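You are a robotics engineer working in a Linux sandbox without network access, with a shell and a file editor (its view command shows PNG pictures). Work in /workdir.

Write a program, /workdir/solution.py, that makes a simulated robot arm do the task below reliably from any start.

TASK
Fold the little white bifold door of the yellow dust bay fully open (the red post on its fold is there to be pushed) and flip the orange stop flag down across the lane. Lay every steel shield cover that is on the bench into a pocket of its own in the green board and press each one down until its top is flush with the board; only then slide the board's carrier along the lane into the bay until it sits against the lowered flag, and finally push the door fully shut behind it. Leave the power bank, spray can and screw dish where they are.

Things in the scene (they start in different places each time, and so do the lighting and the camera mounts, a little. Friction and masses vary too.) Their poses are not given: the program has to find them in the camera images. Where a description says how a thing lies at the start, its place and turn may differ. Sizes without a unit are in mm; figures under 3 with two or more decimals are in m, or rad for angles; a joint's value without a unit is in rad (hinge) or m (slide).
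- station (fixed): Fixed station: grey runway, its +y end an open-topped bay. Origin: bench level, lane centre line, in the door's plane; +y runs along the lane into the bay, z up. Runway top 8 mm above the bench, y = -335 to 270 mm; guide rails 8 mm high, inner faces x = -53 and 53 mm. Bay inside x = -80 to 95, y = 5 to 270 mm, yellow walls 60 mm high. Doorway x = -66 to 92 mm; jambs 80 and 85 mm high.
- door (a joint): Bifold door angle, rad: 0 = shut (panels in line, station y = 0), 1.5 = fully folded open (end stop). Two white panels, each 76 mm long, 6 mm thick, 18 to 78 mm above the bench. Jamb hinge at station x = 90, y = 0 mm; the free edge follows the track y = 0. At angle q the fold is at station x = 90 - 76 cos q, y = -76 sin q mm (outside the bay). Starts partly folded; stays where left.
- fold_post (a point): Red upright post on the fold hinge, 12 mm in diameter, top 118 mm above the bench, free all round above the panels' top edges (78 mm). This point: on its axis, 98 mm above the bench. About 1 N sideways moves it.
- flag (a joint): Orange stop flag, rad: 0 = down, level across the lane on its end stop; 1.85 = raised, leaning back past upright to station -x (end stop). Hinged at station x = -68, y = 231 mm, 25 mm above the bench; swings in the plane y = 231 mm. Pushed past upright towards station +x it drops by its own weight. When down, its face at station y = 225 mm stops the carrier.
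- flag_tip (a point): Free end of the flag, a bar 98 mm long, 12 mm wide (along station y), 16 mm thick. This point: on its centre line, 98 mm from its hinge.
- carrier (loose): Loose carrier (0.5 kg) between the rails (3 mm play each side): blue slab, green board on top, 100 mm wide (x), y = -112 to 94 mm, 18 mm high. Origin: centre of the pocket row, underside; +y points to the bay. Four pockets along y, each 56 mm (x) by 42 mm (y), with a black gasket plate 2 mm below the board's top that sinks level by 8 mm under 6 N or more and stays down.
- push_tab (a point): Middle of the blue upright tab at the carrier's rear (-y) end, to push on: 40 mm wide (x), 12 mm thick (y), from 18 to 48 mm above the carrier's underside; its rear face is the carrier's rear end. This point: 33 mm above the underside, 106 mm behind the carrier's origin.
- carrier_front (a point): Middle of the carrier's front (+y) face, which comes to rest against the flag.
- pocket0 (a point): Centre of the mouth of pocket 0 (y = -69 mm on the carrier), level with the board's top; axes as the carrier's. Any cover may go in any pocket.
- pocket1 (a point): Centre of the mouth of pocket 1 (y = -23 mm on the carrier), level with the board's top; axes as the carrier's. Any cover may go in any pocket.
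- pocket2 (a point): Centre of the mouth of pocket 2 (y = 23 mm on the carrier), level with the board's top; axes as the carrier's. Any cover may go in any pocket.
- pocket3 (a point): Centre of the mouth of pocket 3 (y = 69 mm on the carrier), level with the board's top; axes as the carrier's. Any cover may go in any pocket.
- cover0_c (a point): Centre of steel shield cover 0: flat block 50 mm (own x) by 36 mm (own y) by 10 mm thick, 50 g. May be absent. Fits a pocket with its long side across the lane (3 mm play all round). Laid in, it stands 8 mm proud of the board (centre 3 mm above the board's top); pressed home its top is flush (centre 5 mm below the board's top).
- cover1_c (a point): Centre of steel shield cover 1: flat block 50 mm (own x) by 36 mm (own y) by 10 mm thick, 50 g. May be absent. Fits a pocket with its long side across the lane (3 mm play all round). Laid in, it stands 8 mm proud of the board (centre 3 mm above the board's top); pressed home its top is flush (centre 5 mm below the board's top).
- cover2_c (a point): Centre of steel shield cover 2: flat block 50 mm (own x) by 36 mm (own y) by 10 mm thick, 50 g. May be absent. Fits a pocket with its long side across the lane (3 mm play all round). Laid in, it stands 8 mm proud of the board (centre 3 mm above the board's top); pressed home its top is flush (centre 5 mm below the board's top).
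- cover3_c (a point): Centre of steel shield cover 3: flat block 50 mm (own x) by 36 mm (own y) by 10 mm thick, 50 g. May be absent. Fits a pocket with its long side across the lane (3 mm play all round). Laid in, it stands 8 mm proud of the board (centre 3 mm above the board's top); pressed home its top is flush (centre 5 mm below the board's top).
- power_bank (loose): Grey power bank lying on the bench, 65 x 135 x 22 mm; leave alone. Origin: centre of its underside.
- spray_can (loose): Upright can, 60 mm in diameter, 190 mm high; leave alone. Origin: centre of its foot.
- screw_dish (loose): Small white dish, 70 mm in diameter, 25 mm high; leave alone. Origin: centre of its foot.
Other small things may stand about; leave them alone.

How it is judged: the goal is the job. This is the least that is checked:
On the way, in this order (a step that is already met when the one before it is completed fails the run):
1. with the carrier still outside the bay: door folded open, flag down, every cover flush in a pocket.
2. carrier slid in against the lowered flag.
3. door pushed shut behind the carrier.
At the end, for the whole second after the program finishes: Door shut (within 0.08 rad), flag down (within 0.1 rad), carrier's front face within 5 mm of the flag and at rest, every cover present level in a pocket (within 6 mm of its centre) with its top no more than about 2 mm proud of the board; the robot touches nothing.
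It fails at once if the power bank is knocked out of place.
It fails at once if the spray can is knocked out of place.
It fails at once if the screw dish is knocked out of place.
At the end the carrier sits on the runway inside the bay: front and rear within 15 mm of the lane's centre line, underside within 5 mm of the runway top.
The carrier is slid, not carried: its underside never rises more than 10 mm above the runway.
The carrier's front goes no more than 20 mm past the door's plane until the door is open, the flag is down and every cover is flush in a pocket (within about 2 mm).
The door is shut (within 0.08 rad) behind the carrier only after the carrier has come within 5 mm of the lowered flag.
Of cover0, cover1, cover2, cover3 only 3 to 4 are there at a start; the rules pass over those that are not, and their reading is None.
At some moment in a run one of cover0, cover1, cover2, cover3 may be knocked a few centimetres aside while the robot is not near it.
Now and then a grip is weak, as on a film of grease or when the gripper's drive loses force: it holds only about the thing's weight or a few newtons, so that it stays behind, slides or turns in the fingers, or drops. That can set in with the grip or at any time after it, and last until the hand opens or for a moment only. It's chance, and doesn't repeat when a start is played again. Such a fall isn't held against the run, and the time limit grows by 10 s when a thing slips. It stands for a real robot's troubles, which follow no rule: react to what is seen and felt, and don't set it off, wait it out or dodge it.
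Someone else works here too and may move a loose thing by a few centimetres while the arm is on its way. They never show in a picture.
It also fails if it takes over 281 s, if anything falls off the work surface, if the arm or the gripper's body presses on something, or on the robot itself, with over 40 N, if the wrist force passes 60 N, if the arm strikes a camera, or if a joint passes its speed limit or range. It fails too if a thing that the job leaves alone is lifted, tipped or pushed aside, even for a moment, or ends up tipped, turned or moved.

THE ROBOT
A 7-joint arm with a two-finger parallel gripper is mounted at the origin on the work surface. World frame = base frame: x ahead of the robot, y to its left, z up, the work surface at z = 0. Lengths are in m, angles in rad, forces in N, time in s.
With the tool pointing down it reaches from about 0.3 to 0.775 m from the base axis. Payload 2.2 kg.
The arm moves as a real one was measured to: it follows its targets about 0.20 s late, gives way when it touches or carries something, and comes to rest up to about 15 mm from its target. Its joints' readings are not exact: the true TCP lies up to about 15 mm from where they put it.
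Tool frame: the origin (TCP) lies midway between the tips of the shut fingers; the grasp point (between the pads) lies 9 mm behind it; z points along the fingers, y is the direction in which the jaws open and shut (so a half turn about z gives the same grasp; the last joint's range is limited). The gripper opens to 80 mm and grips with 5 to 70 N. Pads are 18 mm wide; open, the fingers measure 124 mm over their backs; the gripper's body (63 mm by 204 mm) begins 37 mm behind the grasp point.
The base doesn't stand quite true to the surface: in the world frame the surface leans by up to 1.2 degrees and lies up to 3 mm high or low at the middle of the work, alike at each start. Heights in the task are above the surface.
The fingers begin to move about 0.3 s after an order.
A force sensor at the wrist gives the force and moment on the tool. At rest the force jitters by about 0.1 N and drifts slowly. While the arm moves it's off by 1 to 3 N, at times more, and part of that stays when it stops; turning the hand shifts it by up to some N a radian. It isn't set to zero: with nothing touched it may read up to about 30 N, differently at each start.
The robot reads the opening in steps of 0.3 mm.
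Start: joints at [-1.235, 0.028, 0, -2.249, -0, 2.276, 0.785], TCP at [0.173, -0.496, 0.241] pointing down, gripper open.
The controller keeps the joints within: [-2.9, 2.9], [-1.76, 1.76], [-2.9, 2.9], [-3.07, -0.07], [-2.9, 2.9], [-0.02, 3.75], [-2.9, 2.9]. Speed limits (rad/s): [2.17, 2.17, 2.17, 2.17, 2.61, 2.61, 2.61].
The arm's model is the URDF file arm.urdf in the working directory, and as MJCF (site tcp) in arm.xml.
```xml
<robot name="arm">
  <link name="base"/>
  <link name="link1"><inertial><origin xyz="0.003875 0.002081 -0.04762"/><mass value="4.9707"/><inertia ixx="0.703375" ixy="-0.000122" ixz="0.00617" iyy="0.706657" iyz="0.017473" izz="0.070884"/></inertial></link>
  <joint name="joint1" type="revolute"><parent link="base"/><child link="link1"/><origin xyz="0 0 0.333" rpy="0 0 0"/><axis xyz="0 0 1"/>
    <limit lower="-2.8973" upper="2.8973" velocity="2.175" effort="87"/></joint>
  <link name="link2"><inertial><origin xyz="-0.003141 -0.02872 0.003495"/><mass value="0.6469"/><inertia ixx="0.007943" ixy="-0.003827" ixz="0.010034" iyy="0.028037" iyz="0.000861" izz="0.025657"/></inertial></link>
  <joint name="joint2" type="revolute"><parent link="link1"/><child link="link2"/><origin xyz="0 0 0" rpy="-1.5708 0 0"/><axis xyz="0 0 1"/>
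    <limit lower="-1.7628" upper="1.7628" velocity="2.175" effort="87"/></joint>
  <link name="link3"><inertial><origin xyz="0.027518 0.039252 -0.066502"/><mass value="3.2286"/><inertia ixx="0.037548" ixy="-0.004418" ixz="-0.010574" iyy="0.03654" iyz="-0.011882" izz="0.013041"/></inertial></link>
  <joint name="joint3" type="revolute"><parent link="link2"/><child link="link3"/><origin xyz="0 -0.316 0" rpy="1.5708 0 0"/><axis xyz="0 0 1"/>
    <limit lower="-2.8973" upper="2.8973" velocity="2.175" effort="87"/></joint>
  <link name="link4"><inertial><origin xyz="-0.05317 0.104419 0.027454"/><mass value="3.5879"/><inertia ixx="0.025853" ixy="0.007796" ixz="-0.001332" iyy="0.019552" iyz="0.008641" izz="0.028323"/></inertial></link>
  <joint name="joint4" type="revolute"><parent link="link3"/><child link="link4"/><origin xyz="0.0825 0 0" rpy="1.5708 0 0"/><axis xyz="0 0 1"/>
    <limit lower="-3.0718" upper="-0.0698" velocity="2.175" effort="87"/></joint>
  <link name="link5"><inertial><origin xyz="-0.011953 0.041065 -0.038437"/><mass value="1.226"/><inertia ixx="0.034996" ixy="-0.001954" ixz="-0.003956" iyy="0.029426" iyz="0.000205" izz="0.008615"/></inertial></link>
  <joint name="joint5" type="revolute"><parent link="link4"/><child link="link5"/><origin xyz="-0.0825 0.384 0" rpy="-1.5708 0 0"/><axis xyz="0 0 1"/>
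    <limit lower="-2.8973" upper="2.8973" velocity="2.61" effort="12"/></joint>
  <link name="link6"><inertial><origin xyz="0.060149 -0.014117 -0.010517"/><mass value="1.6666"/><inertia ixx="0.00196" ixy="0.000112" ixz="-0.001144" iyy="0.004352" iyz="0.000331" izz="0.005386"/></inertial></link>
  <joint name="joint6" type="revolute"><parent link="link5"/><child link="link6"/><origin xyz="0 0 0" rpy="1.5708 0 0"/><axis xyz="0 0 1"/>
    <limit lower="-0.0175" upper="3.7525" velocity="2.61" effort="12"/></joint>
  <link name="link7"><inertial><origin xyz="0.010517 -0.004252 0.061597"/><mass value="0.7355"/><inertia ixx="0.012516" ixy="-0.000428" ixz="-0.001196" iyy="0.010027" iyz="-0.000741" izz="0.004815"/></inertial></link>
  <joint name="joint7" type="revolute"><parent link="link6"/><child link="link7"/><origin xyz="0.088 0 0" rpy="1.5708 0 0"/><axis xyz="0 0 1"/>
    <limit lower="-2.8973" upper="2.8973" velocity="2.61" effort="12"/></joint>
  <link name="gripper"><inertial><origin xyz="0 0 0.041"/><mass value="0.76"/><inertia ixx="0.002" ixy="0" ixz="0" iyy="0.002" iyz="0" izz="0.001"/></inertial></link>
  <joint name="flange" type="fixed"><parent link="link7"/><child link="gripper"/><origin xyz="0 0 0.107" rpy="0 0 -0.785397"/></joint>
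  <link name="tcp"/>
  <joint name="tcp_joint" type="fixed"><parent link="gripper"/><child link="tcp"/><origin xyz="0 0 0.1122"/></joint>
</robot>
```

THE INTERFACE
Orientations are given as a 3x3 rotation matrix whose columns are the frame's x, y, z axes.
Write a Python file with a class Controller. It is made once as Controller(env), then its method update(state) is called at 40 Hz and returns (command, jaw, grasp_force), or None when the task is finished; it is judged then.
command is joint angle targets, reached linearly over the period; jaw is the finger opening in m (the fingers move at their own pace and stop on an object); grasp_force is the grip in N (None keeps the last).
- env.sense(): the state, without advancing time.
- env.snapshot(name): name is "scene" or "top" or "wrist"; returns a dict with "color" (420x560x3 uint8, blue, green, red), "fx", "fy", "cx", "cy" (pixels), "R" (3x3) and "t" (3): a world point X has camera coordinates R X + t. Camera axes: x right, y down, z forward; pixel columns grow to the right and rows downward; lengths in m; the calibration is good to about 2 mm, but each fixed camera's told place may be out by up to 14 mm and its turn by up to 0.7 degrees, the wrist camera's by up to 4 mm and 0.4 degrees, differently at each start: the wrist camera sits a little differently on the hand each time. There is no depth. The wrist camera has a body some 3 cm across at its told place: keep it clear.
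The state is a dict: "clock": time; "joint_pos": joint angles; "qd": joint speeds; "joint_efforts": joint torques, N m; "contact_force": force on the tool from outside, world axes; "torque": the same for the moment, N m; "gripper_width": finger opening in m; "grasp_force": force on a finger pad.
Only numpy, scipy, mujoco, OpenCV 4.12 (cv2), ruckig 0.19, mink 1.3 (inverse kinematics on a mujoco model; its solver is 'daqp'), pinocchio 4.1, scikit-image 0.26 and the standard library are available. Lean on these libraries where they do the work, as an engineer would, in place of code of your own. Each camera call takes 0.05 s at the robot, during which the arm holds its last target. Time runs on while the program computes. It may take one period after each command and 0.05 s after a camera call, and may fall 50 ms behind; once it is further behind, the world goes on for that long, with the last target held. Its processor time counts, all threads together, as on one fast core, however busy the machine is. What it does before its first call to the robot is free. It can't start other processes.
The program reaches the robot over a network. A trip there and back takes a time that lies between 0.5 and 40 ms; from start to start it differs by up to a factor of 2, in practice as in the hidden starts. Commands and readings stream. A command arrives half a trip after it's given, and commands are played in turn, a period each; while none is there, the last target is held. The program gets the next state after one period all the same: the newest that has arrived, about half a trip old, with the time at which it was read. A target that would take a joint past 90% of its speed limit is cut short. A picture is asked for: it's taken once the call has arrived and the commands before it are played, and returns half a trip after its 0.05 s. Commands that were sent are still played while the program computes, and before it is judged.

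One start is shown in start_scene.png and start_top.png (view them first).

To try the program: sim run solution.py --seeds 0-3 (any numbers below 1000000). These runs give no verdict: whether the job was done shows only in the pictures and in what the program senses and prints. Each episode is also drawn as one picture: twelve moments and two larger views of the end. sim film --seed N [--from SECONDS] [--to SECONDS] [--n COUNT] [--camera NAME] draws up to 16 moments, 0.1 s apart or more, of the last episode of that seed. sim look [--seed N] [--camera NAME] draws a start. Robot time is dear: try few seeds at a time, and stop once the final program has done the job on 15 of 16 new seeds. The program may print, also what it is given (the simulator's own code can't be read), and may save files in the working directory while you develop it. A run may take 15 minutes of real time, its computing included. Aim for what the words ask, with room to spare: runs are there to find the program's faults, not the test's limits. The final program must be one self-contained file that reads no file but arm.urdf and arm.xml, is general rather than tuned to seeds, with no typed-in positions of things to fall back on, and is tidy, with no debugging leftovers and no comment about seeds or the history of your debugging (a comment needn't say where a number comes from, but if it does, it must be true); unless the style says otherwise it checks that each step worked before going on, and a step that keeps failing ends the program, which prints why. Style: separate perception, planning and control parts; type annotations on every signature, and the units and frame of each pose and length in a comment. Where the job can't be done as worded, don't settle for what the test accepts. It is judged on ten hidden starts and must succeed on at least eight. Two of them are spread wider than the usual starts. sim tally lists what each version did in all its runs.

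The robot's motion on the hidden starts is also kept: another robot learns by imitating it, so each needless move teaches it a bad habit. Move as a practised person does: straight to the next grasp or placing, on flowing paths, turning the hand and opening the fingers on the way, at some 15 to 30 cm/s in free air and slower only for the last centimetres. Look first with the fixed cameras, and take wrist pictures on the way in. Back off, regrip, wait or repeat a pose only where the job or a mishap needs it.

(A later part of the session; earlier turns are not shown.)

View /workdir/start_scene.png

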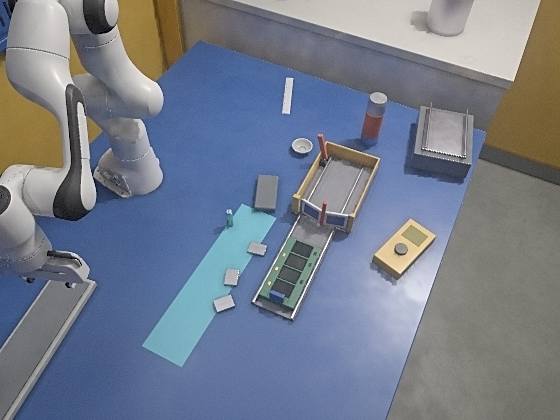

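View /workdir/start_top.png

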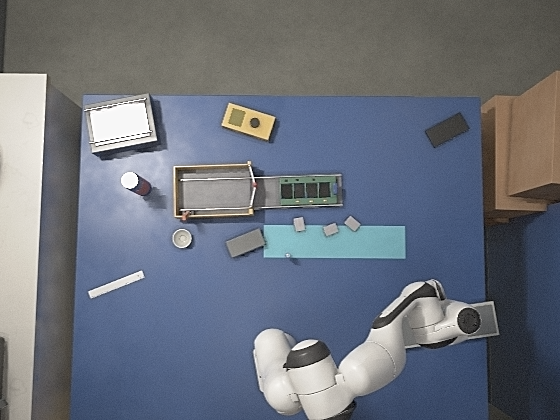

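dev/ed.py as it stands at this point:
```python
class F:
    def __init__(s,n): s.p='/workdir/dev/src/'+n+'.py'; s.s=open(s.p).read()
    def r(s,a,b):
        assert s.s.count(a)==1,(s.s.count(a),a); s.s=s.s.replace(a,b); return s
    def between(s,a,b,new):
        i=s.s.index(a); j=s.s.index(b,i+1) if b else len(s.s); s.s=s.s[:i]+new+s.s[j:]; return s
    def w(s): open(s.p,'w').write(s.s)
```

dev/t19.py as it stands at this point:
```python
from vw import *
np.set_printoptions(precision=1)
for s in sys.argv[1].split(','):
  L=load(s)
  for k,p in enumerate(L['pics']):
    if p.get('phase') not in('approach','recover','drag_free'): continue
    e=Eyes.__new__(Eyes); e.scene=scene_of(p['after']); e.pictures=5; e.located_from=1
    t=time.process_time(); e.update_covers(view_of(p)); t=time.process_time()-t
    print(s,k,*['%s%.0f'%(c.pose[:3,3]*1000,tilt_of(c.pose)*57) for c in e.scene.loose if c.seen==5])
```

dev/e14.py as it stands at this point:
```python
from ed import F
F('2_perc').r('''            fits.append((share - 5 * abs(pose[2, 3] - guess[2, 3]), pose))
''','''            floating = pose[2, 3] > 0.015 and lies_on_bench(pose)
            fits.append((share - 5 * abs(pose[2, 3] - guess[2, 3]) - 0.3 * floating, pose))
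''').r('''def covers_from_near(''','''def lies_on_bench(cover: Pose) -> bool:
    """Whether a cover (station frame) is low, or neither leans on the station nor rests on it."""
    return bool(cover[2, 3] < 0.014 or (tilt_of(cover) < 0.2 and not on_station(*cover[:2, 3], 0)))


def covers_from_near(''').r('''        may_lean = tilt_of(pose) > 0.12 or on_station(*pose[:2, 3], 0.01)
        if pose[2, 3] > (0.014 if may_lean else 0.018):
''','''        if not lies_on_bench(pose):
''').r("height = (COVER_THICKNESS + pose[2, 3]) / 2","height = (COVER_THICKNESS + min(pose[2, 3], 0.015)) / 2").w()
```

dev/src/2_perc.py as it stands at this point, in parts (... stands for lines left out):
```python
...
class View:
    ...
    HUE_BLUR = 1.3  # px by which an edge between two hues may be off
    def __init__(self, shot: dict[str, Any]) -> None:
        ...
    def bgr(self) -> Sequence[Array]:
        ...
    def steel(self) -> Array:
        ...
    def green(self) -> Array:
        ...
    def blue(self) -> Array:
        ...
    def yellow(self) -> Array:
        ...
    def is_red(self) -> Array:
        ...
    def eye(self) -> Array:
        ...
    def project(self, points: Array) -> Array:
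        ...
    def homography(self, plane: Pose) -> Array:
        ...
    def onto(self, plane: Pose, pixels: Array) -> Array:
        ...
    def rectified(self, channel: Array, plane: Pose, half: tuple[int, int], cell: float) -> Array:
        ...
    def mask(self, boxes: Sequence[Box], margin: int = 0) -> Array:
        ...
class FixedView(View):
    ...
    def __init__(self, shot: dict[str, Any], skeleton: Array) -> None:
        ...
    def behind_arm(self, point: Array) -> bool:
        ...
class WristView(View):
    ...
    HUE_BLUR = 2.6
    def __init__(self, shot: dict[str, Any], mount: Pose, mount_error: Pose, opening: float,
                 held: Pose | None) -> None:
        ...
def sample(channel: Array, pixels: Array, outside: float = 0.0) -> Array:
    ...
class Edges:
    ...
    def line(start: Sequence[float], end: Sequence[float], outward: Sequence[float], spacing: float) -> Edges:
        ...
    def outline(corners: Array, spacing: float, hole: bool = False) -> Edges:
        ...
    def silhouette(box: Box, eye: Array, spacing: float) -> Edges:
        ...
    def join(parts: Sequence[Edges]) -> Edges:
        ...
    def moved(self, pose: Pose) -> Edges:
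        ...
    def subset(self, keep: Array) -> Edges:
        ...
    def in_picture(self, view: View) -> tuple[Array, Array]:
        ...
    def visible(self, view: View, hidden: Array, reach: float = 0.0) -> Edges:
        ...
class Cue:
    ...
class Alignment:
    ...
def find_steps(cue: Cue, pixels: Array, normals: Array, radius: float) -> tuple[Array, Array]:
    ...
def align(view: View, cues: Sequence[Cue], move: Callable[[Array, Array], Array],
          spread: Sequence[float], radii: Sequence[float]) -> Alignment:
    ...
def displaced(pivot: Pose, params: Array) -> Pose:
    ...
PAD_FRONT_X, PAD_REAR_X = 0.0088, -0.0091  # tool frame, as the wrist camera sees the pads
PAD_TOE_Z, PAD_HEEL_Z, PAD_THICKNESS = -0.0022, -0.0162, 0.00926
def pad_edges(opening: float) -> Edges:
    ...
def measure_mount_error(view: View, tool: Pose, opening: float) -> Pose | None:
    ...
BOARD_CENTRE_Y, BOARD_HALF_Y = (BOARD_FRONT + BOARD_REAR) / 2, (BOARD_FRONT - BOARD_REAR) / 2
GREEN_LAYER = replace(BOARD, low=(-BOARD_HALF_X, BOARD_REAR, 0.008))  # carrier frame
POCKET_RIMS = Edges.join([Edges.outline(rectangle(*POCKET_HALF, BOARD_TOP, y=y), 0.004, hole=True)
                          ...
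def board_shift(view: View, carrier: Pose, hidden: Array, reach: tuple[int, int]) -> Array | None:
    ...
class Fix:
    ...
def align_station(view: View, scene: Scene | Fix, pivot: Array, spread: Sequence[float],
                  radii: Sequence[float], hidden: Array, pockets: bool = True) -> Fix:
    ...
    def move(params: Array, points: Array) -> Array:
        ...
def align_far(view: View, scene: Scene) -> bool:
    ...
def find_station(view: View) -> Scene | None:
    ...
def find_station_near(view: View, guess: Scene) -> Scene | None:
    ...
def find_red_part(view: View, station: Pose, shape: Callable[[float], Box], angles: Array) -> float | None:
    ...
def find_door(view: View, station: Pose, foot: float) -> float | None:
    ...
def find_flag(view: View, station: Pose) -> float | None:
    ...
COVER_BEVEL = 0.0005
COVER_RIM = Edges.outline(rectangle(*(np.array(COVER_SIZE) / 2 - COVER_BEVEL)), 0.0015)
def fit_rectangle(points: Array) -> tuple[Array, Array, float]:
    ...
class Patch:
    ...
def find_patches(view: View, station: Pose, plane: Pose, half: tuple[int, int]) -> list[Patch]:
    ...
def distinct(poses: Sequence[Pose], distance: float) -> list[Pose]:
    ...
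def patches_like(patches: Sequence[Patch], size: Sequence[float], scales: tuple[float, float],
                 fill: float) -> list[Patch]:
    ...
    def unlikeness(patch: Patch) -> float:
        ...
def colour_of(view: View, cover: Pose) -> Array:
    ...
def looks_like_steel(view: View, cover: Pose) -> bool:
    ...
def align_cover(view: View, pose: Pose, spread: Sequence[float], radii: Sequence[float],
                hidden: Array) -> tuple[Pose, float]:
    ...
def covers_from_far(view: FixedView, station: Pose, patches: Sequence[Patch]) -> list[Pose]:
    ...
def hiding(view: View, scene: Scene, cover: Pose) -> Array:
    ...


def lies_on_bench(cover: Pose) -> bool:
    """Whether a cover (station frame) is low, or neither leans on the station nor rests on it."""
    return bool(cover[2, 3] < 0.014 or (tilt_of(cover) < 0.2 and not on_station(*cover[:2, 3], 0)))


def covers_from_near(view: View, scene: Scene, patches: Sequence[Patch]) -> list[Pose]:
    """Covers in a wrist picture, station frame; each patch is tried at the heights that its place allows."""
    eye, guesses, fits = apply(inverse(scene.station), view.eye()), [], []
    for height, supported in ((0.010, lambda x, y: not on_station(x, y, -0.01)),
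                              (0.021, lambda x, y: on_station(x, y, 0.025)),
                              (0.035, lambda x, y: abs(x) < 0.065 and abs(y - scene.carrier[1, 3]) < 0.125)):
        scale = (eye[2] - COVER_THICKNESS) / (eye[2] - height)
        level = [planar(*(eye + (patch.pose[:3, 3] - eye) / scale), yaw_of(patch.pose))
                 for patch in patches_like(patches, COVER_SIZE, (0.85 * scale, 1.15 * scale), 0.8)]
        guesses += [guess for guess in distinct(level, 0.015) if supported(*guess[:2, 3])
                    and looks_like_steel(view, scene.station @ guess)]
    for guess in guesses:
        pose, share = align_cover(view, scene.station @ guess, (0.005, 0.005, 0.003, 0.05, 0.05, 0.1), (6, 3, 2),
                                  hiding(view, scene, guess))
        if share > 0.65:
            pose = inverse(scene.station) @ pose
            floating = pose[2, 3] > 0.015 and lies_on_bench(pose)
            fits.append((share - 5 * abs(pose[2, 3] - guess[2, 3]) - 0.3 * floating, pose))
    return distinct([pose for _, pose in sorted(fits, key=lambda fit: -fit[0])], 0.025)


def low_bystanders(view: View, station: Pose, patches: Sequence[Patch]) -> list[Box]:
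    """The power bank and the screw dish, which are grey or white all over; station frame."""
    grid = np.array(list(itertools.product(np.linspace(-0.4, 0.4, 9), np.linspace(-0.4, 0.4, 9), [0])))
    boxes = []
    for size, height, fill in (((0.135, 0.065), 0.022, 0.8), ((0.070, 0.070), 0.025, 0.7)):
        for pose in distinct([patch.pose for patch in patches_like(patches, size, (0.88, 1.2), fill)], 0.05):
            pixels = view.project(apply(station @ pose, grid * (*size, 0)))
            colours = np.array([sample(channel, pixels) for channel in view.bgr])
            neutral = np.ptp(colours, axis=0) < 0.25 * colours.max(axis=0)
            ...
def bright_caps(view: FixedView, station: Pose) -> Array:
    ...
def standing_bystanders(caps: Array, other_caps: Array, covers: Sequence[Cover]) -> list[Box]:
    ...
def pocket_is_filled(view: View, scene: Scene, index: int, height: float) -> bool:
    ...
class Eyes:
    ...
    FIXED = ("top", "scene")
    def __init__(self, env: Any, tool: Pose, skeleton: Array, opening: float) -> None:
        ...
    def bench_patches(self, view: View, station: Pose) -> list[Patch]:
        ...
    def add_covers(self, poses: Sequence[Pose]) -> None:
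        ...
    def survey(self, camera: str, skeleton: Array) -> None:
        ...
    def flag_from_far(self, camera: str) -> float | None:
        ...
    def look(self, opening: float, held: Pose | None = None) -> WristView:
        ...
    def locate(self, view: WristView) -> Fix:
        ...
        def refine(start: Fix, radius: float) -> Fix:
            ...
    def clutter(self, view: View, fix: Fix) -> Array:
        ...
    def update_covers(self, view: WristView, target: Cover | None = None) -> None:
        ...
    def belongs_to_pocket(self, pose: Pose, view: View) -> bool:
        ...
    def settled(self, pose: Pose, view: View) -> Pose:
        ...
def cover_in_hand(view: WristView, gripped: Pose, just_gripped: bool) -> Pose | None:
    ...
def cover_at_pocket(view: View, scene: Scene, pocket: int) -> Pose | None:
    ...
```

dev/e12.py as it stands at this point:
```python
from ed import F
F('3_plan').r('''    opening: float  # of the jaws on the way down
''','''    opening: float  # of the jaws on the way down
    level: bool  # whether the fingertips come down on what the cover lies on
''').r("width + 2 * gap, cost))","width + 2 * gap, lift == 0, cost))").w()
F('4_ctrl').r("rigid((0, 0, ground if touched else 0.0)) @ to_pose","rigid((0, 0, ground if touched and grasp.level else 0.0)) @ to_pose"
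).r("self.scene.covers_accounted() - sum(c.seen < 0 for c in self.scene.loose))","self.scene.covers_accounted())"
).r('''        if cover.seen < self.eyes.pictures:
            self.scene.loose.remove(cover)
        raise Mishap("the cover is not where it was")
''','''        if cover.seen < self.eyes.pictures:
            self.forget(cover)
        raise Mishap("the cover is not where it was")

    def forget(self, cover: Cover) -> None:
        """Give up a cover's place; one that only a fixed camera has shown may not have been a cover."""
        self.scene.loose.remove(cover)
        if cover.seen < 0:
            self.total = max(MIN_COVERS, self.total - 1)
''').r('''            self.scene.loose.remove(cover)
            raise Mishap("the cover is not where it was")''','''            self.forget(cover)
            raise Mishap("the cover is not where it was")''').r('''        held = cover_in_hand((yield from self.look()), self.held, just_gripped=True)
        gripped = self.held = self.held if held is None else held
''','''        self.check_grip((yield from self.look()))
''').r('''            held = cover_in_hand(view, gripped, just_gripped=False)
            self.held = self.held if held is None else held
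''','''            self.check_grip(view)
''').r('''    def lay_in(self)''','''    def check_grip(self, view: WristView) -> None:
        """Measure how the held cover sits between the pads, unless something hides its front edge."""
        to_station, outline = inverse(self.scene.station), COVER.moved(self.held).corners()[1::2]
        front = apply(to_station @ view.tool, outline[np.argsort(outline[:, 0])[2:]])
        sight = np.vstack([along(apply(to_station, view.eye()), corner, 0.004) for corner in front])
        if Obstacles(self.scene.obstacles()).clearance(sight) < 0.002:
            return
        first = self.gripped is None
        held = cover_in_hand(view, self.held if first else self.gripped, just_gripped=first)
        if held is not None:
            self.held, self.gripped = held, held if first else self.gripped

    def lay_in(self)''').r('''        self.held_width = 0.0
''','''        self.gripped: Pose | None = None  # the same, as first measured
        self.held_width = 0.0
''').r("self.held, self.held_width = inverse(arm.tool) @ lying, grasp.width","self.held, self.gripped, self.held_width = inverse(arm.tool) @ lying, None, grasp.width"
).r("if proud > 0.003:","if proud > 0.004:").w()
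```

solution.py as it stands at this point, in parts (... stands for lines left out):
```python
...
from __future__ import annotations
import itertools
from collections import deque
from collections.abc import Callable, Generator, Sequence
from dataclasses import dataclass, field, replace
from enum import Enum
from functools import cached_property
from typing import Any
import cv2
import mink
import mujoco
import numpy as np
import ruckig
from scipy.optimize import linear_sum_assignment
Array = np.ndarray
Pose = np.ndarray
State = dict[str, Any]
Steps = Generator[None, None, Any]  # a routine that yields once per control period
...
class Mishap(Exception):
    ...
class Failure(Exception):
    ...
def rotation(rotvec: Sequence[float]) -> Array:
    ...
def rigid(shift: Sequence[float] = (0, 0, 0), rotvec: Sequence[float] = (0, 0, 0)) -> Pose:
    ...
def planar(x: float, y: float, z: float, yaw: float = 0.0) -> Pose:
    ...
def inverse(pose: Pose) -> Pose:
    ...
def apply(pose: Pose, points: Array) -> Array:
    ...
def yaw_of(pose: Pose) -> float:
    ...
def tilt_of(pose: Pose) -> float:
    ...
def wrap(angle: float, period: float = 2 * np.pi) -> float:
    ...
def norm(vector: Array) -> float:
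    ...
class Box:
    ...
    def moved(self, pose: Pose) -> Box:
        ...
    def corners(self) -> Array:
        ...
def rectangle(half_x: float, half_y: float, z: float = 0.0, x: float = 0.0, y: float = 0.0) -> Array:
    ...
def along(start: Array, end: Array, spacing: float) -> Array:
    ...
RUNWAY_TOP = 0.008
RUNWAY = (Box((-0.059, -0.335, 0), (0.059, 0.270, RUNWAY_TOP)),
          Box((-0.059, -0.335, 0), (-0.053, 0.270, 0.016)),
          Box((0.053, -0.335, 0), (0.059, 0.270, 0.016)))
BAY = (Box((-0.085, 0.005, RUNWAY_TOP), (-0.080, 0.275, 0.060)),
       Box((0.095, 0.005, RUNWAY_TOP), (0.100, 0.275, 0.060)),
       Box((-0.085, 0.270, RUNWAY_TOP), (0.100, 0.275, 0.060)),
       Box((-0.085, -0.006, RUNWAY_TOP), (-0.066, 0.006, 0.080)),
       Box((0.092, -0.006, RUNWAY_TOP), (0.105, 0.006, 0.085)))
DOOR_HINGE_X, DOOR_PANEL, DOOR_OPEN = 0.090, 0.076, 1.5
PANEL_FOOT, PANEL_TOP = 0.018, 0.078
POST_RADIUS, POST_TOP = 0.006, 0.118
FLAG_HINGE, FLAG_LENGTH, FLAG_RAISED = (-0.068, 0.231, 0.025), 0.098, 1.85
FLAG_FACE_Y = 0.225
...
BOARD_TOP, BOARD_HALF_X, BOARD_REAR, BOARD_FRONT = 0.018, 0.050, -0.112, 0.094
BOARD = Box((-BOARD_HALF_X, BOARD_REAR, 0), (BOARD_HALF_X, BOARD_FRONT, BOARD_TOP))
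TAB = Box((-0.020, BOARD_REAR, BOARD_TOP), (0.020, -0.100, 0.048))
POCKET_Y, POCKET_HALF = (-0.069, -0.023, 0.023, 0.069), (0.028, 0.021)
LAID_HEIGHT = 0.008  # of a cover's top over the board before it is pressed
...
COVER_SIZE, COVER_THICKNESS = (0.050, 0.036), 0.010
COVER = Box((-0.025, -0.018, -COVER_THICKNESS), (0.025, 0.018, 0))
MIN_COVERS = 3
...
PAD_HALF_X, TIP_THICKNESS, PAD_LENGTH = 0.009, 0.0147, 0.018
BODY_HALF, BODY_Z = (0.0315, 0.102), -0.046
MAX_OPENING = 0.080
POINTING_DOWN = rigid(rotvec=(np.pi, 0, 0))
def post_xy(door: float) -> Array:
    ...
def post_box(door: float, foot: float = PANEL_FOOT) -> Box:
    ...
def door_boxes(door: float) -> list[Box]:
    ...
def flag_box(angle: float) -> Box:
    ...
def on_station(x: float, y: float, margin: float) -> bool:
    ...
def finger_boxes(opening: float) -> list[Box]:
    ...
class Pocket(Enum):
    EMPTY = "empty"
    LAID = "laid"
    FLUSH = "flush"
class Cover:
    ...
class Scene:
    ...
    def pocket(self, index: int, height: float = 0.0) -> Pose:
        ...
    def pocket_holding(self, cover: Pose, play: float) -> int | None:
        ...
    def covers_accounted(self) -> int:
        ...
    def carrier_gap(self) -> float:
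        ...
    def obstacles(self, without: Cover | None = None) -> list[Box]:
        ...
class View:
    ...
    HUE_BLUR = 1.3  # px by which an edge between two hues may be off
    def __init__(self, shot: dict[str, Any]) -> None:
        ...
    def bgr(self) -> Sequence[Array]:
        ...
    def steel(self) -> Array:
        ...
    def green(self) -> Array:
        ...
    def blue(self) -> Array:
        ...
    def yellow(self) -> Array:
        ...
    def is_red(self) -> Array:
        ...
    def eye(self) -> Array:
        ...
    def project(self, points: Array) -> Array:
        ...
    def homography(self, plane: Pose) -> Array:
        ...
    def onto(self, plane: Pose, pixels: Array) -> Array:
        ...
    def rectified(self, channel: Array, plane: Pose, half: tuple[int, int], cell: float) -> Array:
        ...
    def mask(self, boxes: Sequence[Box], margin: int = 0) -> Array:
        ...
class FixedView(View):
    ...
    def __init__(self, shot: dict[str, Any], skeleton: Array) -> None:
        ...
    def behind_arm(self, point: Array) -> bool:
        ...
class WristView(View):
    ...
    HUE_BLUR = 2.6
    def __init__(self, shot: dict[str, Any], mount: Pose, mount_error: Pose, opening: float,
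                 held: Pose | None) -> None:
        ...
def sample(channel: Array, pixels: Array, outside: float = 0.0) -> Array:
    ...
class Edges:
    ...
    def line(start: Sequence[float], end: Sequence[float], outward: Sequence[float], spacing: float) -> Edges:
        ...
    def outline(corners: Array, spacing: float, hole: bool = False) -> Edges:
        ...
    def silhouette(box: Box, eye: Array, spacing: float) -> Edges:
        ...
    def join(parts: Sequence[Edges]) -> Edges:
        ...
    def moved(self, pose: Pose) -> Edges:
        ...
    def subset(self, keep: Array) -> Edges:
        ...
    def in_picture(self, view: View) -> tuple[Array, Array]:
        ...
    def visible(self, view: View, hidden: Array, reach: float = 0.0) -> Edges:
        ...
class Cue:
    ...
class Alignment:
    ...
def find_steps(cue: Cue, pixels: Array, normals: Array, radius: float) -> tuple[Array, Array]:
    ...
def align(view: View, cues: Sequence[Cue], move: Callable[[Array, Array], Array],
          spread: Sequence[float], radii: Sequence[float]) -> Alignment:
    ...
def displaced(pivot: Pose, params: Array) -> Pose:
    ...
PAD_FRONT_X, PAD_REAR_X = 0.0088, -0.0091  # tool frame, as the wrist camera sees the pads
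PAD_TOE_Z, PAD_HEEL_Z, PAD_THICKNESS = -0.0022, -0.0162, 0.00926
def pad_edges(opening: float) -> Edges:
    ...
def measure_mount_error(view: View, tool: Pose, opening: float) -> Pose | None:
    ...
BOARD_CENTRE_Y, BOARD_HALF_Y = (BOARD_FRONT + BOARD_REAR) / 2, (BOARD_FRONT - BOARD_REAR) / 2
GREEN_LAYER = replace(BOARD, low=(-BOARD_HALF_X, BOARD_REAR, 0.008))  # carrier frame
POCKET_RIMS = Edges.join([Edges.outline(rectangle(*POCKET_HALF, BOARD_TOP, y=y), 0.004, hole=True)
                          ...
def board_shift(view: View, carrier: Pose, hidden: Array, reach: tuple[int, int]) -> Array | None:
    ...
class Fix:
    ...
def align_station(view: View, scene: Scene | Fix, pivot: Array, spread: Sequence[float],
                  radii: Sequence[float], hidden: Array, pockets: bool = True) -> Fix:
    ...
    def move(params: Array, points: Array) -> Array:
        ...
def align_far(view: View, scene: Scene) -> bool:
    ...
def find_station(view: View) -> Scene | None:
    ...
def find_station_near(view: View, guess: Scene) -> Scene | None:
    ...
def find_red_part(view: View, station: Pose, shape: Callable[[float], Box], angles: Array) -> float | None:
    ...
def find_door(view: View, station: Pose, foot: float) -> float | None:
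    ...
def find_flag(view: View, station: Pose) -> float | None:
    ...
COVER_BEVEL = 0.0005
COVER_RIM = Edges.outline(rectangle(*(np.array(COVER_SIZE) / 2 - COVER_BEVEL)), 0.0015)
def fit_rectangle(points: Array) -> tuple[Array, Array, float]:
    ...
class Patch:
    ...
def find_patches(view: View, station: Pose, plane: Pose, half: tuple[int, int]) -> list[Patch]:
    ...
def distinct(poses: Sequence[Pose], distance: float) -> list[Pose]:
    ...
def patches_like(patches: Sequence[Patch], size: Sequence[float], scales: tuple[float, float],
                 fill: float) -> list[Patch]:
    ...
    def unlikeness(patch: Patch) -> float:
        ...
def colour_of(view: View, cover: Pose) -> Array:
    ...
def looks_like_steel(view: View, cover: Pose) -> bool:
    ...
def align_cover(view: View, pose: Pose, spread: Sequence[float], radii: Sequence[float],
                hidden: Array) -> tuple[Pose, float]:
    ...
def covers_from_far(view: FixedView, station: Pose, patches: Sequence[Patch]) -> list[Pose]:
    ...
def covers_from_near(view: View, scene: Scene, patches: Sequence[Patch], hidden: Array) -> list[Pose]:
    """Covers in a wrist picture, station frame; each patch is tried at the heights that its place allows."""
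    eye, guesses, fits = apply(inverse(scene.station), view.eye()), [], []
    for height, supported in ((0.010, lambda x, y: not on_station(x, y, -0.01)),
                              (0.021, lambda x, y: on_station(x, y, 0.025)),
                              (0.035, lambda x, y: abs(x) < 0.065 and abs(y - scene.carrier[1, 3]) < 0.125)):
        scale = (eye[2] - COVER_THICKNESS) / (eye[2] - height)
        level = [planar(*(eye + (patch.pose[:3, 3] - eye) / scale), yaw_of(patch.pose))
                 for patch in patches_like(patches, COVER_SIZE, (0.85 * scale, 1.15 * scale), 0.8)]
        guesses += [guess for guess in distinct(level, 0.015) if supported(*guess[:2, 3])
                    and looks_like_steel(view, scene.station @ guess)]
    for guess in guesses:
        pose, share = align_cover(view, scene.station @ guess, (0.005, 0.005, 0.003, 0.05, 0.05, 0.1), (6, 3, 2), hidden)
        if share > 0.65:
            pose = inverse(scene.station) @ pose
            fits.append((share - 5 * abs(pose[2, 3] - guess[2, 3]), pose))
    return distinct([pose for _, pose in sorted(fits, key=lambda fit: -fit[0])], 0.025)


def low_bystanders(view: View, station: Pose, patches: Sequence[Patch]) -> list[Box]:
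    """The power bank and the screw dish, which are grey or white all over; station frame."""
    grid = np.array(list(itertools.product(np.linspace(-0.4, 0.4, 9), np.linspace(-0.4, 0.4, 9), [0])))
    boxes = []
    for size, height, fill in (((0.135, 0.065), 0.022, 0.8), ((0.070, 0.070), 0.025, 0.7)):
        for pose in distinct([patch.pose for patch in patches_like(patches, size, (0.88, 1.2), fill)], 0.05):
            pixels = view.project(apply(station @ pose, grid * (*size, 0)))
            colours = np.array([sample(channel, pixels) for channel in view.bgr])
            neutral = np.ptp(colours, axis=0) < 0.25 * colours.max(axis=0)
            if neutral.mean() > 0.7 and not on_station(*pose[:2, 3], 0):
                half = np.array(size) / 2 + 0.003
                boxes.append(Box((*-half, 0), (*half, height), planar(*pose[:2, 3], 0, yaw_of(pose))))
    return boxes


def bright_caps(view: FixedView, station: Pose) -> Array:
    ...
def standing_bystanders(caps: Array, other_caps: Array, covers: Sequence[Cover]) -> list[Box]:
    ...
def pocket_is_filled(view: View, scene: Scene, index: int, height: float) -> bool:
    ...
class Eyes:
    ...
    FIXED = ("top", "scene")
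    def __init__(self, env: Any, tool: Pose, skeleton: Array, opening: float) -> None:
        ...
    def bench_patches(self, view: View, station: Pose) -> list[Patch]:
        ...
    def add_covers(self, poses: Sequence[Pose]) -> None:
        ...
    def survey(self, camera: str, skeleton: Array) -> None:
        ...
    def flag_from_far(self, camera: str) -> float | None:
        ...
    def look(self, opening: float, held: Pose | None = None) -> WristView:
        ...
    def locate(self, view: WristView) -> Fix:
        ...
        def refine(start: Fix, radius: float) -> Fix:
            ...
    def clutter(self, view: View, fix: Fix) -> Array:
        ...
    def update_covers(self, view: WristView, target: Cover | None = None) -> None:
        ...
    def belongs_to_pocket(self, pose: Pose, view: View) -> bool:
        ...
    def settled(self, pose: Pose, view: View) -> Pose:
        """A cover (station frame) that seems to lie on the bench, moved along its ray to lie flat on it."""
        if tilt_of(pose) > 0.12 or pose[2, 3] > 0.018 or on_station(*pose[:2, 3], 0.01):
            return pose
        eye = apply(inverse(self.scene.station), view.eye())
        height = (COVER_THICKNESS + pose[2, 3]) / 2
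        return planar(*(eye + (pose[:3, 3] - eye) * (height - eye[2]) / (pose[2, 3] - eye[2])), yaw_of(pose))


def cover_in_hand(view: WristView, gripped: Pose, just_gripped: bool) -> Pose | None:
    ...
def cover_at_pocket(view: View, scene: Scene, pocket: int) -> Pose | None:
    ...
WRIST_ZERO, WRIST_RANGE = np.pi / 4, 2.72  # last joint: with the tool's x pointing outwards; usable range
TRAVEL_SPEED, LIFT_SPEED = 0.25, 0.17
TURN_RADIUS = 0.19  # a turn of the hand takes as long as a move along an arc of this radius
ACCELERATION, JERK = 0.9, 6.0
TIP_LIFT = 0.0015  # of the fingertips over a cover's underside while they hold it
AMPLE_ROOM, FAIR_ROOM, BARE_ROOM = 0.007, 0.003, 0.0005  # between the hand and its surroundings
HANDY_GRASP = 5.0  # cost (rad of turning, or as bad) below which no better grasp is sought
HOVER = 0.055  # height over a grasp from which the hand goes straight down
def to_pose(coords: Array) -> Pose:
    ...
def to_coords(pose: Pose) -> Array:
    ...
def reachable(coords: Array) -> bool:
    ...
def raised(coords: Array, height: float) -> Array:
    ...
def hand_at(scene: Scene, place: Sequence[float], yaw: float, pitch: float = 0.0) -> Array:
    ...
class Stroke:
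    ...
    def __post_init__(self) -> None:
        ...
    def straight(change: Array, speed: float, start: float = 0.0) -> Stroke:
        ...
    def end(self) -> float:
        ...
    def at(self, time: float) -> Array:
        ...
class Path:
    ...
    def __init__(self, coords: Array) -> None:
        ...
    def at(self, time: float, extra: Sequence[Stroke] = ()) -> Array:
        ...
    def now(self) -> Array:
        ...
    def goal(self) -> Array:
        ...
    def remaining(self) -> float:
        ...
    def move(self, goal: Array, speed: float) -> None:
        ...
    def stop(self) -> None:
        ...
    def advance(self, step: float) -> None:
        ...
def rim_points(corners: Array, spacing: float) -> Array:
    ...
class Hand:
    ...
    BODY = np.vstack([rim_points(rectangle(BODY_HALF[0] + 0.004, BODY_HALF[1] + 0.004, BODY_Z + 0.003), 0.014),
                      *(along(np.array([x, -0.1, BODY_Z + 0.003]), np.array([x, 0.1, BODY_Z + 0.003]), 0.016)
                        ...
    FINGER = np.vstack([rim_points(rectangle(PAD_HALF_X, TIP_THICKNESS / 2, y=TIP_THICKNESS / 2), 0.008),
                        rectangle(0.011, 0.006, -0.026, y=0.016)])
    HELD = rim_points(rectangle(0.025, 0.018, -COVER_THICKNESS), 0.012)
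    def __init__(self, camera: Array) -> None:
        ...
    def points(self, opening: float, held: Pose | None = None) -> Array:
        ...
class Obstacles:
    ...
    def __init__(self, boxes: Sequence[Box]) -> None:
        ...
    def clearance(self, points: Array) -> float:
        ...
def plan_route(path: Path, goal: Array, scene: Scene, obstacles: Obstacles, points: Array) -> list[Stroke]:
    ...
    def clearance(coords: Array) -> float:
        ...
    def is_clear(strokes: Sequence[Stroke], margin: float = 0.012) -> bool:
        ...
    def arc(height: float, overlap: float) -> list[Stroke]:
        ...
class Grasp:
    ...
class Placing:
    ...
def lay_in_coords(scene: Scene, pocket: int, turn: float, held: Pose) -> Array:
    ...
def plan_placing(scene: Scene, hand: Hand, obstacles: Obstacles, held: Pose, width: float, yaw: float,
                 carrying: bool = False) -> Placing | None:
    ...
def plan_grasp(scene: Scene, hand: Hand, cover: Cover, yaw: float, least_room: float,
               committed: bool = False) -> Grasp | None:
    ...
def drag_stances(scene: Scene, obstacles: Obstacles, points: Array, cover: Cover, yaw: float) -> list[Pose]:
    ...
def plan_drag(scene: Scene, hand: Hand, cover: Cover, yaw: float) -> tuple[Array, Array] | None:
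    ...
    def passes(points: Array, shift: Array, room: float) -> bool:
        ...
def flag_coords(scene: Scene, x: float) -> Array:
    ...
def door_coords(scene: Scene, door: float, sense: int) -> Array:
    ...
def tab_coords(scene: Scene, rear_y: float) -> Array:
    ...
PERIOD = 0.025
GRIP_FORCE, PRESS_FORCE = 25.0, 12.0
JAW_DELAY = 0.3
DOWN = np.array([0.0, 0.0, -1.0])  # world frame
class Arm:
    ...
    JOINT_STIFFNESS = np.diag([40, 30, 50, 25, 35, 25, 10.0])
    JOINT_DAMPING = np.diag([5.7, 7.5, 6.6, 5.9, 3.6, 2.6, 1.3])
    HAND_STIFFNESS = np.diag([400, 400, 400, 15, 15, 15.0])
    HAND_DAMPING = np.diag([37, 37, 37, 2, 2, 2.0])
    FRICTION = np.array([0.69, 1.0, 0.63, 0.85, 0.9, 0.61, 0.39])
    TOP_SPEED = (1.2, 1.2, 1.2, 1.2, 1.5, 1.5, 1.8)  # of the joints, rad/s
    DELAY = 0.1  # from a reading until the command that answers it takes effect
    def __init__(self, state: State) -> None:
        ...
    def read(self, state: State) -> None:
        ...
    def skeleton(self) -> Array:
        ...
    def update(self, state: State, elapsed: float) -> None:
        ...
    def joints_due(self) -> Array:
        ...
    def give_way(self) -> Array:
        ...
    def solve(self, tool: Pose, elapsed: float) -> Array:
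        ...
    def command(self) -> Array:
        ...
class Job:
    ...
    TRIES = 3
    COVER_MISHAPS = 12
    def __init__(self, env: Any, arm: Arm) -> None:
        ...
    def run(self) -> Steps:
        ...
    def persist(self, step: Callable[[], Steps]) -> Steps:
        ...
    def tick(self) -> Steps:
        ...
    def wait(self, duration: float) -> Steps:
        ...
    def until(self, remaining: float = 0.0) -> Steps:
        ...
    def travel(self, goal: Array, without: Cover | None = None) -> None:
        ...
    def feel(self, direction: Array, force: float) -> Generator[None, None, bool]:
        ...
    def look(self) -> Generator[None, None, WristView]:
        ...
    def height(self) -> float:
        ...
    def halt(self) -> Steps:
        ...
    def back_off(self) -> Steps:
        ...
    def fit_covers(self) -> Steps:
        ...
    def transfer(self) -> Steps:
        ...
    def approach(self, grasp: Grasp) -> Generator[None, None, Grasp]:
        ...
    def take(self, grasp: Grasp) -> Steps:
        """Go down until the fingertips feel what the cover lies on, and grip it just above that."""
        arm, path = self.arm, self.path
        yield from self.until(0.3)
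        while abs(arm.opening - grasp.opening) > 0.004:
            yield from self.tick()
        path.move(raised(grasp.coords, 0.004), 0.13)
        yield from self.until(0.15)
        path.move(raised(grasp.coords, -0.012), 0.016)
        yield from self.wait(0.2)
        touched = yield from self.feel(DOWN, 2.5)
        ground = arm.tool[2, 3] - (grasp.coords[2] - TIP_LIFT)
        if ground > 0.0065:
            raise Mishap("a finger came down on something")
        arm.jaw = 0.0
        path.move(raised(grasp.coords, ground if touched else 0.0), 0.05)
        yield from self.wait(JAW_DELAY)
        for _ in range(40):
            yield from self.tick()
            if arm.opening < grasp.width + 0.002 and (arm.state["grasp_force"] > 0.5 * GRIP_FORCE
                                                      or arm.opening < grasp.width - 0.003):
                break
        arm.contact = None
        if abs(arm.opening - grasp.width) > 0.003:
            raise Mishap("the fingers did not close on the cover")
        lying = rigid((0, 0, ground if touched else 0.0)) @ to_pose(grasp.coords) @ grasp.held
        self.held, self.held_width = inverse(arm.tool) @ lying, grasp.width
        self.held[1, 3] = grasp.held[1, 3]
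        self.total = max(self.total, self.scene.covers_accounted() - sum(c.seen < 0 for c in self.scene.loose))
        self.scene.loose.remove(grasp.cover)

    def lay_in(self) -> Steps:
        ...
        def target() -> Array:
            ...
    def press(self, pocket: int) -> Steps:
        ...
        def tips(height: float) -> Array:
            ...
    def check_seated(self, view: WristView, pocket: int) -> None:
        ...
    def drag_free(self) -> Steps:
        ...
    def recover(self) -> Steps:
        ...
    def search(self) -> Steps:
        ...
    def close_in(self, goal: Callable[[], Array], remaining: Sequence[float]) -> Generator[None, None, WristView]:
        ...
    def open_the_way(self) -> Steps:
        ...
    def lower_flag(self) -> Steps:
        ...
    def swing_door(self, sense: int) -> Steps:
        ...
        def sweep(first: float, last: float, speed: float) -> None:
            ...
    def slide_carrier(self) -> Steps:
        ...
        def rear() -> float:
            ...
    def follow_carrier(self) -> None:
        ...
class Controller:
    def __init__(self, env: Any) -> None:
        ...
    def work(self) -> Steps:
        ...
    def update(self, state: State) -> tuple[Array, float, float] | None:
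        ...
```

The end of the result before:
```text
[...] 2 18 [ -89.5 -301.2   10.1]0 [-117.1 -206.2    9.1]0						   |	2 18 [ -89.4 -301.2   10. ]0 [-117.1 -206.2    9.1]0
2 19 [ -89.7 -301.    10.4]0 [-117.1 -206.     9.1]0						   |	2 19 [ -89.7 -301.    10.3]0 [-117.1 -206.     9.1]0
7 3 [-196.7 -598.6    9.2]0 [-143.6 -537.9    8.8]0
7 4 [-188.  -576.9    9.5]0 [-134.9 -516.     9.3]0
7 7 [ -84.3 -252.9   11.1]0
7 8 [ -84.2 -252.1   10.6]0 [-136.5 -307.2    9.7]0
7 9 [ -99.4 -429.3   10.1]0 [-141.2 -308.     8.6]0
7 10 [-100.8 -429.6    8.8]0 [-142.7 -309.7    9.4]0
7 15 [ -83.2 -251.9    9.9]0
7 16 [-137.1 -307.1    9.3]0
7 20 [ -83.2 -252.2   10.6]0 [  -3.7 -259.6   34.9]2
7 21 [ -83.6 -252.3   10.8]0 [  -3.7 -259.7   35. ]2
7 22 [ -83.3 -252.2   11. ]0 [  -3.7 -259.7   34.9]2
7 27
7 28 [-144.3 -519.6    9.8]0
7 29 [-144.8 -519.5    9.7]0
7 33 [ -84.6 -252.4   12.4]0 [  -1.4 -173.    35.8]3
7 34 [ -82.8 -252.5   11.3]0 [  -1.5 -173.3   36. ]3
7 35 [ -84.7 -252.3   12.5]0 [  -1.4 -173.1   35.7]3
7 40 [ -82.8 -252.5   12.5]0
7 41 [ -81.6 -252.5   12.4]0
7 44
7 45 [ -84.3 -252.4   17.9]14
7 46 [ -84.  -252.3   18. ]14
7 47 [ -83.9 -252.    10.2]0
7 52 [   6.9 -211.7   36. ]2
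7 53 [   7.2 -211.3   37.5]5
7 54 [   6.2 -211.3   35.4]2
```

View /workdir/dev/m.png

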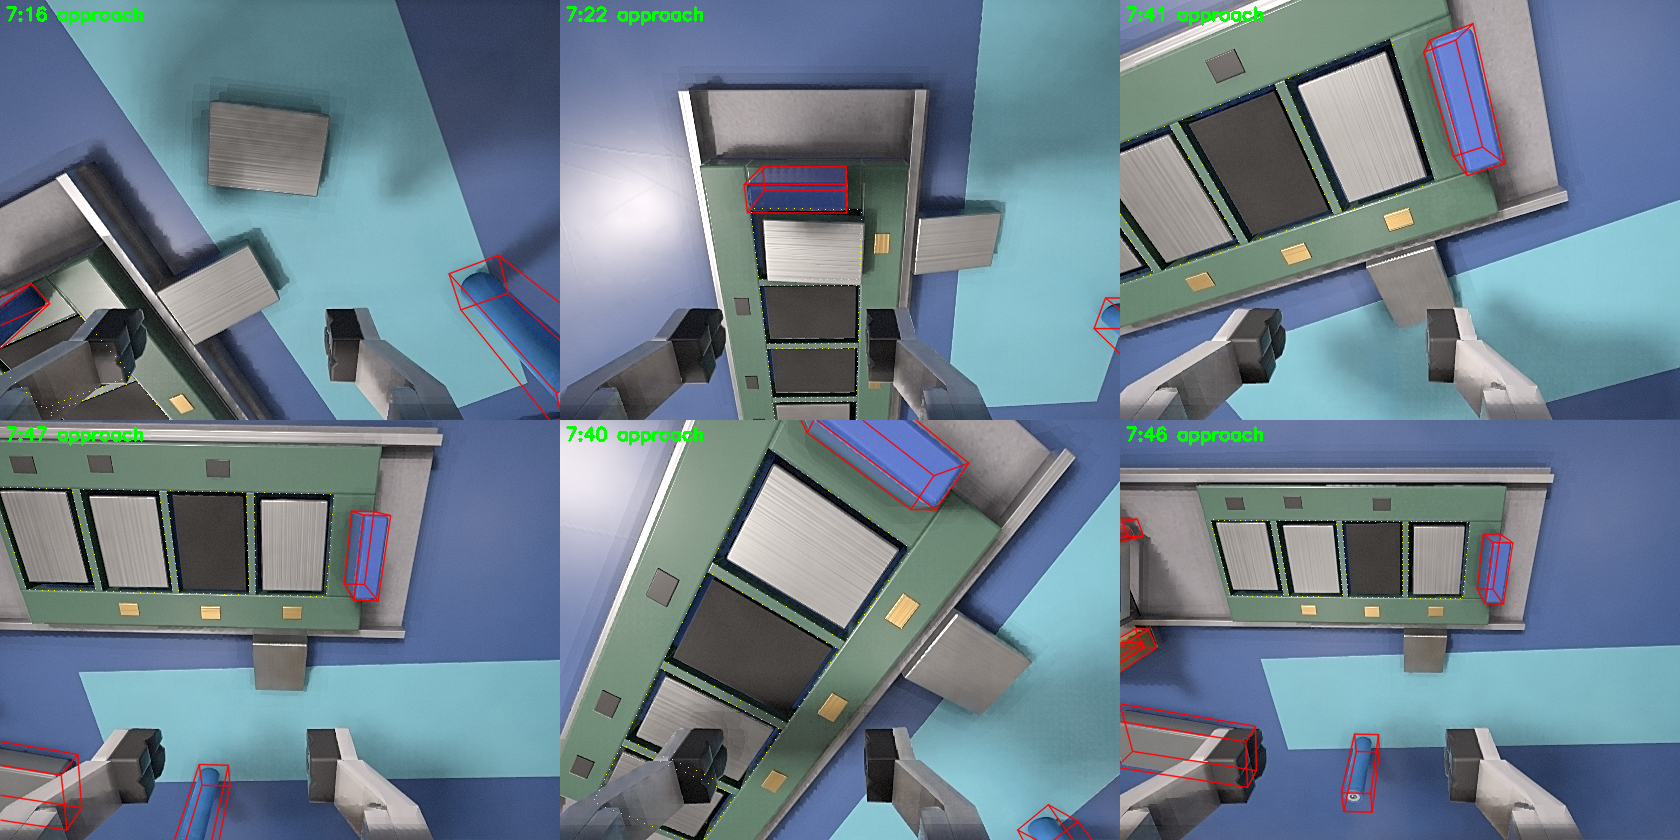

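```bash
cd /workdir && cat > dev/e15.py <<'E'
from ed import F
F('2_perc').between('def lies_on_bench','def low_bystanders','''def covers_from_near(view: View, scene: Scene, patches: Sequence[Patch]) -> list[Pose]:
    """Covers in a wrist picture, station frame; each patch is tried in the ways a cover can lie at its place."""
    eye, guesses, fits = apply(inverse(scene.station), view.eye()), [], []
    ways = ((0.010, 0.0, lambda x, y: not on_station(x, y, -0.01)),  # height, slope, where: on the bench
            (0.019, 0.35, lambda x, y: 0.059 < abs(x) < 0.092 and on_station(x, y, 0.035)),  # leaning on a rail
            (0.019, 0.0, lambda x, y: on_station(x, y, 0)),  # on the runway
            (0.035, 0.0, lambda x, y: abs(x) < 0.055 and abs(y - scene.carrier[1, 3]) < 0.125))  # on the board
    for height, slope, supported in ways:
        scale = (eye[2] - COVER_THICKNESS) / (eye[2] - height)
        level = [planar(*(eye + (patch.pose[:3, 3] - eye) / scale), yaw_of(patch.pose))
                 for patch in patches_like(patches, COVER_SIZE, (0.85 * scale, 1.15 * scale), 0.8)]
        for guess in distinct(level, 0.015):
            if supported(*guess[:2, 3]) and looks_like_steel(view, scene.station @ guess):
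                guess[:3, :3] = rotation((0, slope * np.sign(guess[0, 3]), 0)) @ guess[:3, :3]
                guesses.append(guess)
    for guess in guesses:
        pose, share = align_cover(view, scene.station @ guess, (0.005, 0.005, 0.003, 0.05, 0.05, 0.1), (6, 3, 2),
                                  hiding(view, scene, guess))
        if share > 0.65:
            pose = inverse(scene.station) @ pose
            fits.append((share - 15 * abs(pose[2, 3] - guess[2, 3]) - tilt_of(inverse(guess) @ pose), pose))
    return distinct([pose for _, pose in sorted(fits, key=lambda fit: -fit[0])], 0.025)


''').r('''        if not lies_on_bench(pose):
''','''        may_lean = tilt_of(pose) > 0.12 or on_station(*pose[:2, 3], 0.01)
        if pose[2, 3] > (0.014 if may_lean else 0.018):
''').r("min(pose[2, 3], 0.015)","pose[2, 3]").w()
F('3_plan').r("width + 2 * gap, lift == 0, cost))","width + 2 * gap, lift == 0 and tilt_of(cover.pose) < 0.12, cost))").w()
F('4_ctrl').r("raised(grasp.coords, -0.012), 0.016)","raised(grasp.coords, -0.012 if grasp.level else -0.003), 0.016)").w()
E
PYTHONPATH=dev python dev/e15.py; python dev/t19.py 1,7,2,58,50 > /tmp/b.txt; diff -y -W 200 --suppress-common-lines /tmp/a.txt /tmp/b.txt; grep "^7" /tmp/b.txt
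```

```text
1 21 [ -86.  -175.6   10. ]0 [ -10.7 -271.3   36.1]2						   |	1 21 [ -83.8 -185.3   19. ]13 [ -10.7 -271.3   36.1]2
1 34 [ -87.2 -176.7   10.1]9 [  -2.9 -180.3   35.6]5						   |	1 34 [ -84.9 -179.8   16. ]12 [  -2.9 -180.3   35.6]5
1 37 [ -88.2 -177.3   11.4]9									   |	1 37 [ -87.8 -177.4   12. ]0
1 41 [ -91.  -182.9    9.3]8									   |	1 41 [ -90.7 -182.9    9.7]0
1 42 [ -91.1 -183.2    9.6]8									   |	1 42 [ -91.  -183.2    9.8]0
1 43 [ -90.1 -182.9   10.8]8									   |	1 43 [ -90.4 -182.9   10.4]0
7 7 [ -84.9 -252.9    8.6]0									   |	7 7 [ -83.3 -252.8    9.2]0
7 8 [ -84.4 -252.1   10.7]0 [-136.5 -307.2    9.7]0						   |	7 8 [ -84.8 -254.7   16.3]15 [-136.5 -307.2    9.7]0
7 15 [ -84.3 -251.7    8.5]0									   |	7 15 [ -83.  -252.6   20.8]18
7 16 [ -80.3 -250.7   10. ]0 [-137.1 -307.1    9.3]0						   |	7 16 [ -85.7 -254.5   16.7]18 [-137.1 -307.1    9.3]0
7 20 [ -83.1 -254.7   15. ]10 [  -3.7 -259.6   34.9]2						   |	7 20 [ -81.9 -256.5   18.1]13 [  -3.7 -259.6   34.9]2
7 21 [ -83.2 -254.7   15.1]10 [  -3.7 -259.7   35. ]2						   |	7 21 [ -82.1 -256.5   18.2]13 [  -3.7 -259.7   35. ]2
7 22 [ -85.  -252.4   10.3]7 [  -3.7 -259.7   34.9]2						   |	7 22 [ -82.  -256.4   18.1]13 [  -3.7 -259.7   34.9]2
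7 33 [ -83.7 -252.3   14.7]10 [  -1.4 -173.    35.8]3						   |	7 33 [ -83.4 -252.3   15.6]11 [  -1.4 -173.    35.8]3
7 34 [ -84.8 -252.4   11.7]9 [  -1.5 -173.3   36. ]3						   |	7 34 [ -83.4 -252.2   15.7]11 [  -1.5 -173.3   36. ]3
7 35 [ -84.3 -252.3   13.1]9 [  -1.4 -173.1   35.7]3						   |	7 35 [ -83.4 -252.2   15.7]11 [  -1.4 -173.1   35.7]3
7 40 [ -79.1 -253.7   18.2]5									   |	7 40 [ -82.2 -253.6   16.9]12
7 41 [ -79.1 -253.8   18.5]5									   |	7 41 [ -81.8 -253.7   17.5]12
7 45 [ -84.3 -252.4   17.9]14									   |	7 45 [ -81.9 -252.4   18.2]21
7 46 [ -84.  -252.3   18. ]14									   |	7 46 [ -82.7 -252.1   20. ]16
7 47 [ -89.  -251.8    9.4]13									   |	7 47 [ -82.6 -251.5   17.4]20
2 11 [-111.1 -209.6    9.4]0 [ -87.4 -300.4    9.9]0						   |	2 11 [-111.1 -209.6    9.4]0 [ -87.4 -300.4   10. ]0
2 13 [ -89.3 -301.2    9.9]0 [-115.5 -207.4    9. ]0						   |	2 13 [ -89.2 -301.2    9.9]0 [-115.5 -207.4    9. ]0
2 15 [ -89.6 -301.1   10. ]0 [-115.7 -207.2    9.1]0						   |	2 15 [ -89.6 -301.1    9.9]0 [-115.7 -207.2    9.1]0
2 17 [ -89.4 -301.2   10.1]0 [-117.1 -206.2    9.1]0						   |	2 17 [ -89.4 -301.2   10. ]0 [-117.1 -206.2    9.1]0
2 18 [ -89.5 -301.2   10.1]0 [-117.1 -206.2    9.1]0						   |	2 18 [ -89.4 -301.2   10. ]0 [-117.1 -206.2    9.1]0
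2 19 [ -89.7 -301.    10.4]0 [-117.1 -206.     9.1]0						   |	2 19 [ -89.7 -301.    10.3]0 [-117.1 -206.     9.1]0
7 3 [-196.7 -598.6    9.2]0 [-143.6 -537.9    8.8]0
7 4 [-188.  -576.9    9.5]0 [-134.9 -516.     9.3]0
7 7 [ -83.3 -252.8    9.2]0
7 8 [ -84.8 -254.7   16.3]15 [-136.5 -307.2    9.7]0
7 9 [ -99.4 -429.3   10.1]0 [-141.2 -308.     8.6]0
7 10 [-100.8 -429.6    8.8]0 [-142.7 -309.7    9.4]0
7 15 [ -83.  -252.6   20.8]18
7 16 [ -85.7 -254.5   16.7]18 [-137.1 -307.1    9.3]0
7 20 [ -81.9 -256.5   18.1]13 [  -3.7 -259.6   34.9]2
7 21 [ -82.1 -256.5   18.2]13 [  -3.7 -259.7   35. ]2
7 22 [ -82.  -256.4   18.1]13 [  -3.7 -259.7   34.9]2
7 27
7 28 [-144.3 -519.6    9.8]0
7 29 [-144.8 -519.5    9.7]0
7 33 [ -83.4 -252.3   15.6]11 [  -1.4 -173.    35.8]3
7 34 [ -83.4 -252.2   15.7]11 [  -1.5 -173.3   36. ]3
7 35 [ -83.4 -252.2   15.7]11 [  -1.4 -173.1   35.7]3
7 40 [ -82.2 -253.6   16.9]12
7 41 [ -81.8 -253.7   17.5]12
7 44
7 45 [ -81.9 -252.4   18.2]21
7 46 [ -82.7 -252.1   20. ]16
7 47 [ -82.6 -251.5   17.4]20
7 52 [   6.9 -211.7   36. ]2
7 53 [   7.2 -211.3   37.5]5
7 54 [   6.2 -211.3   35.4]2
```

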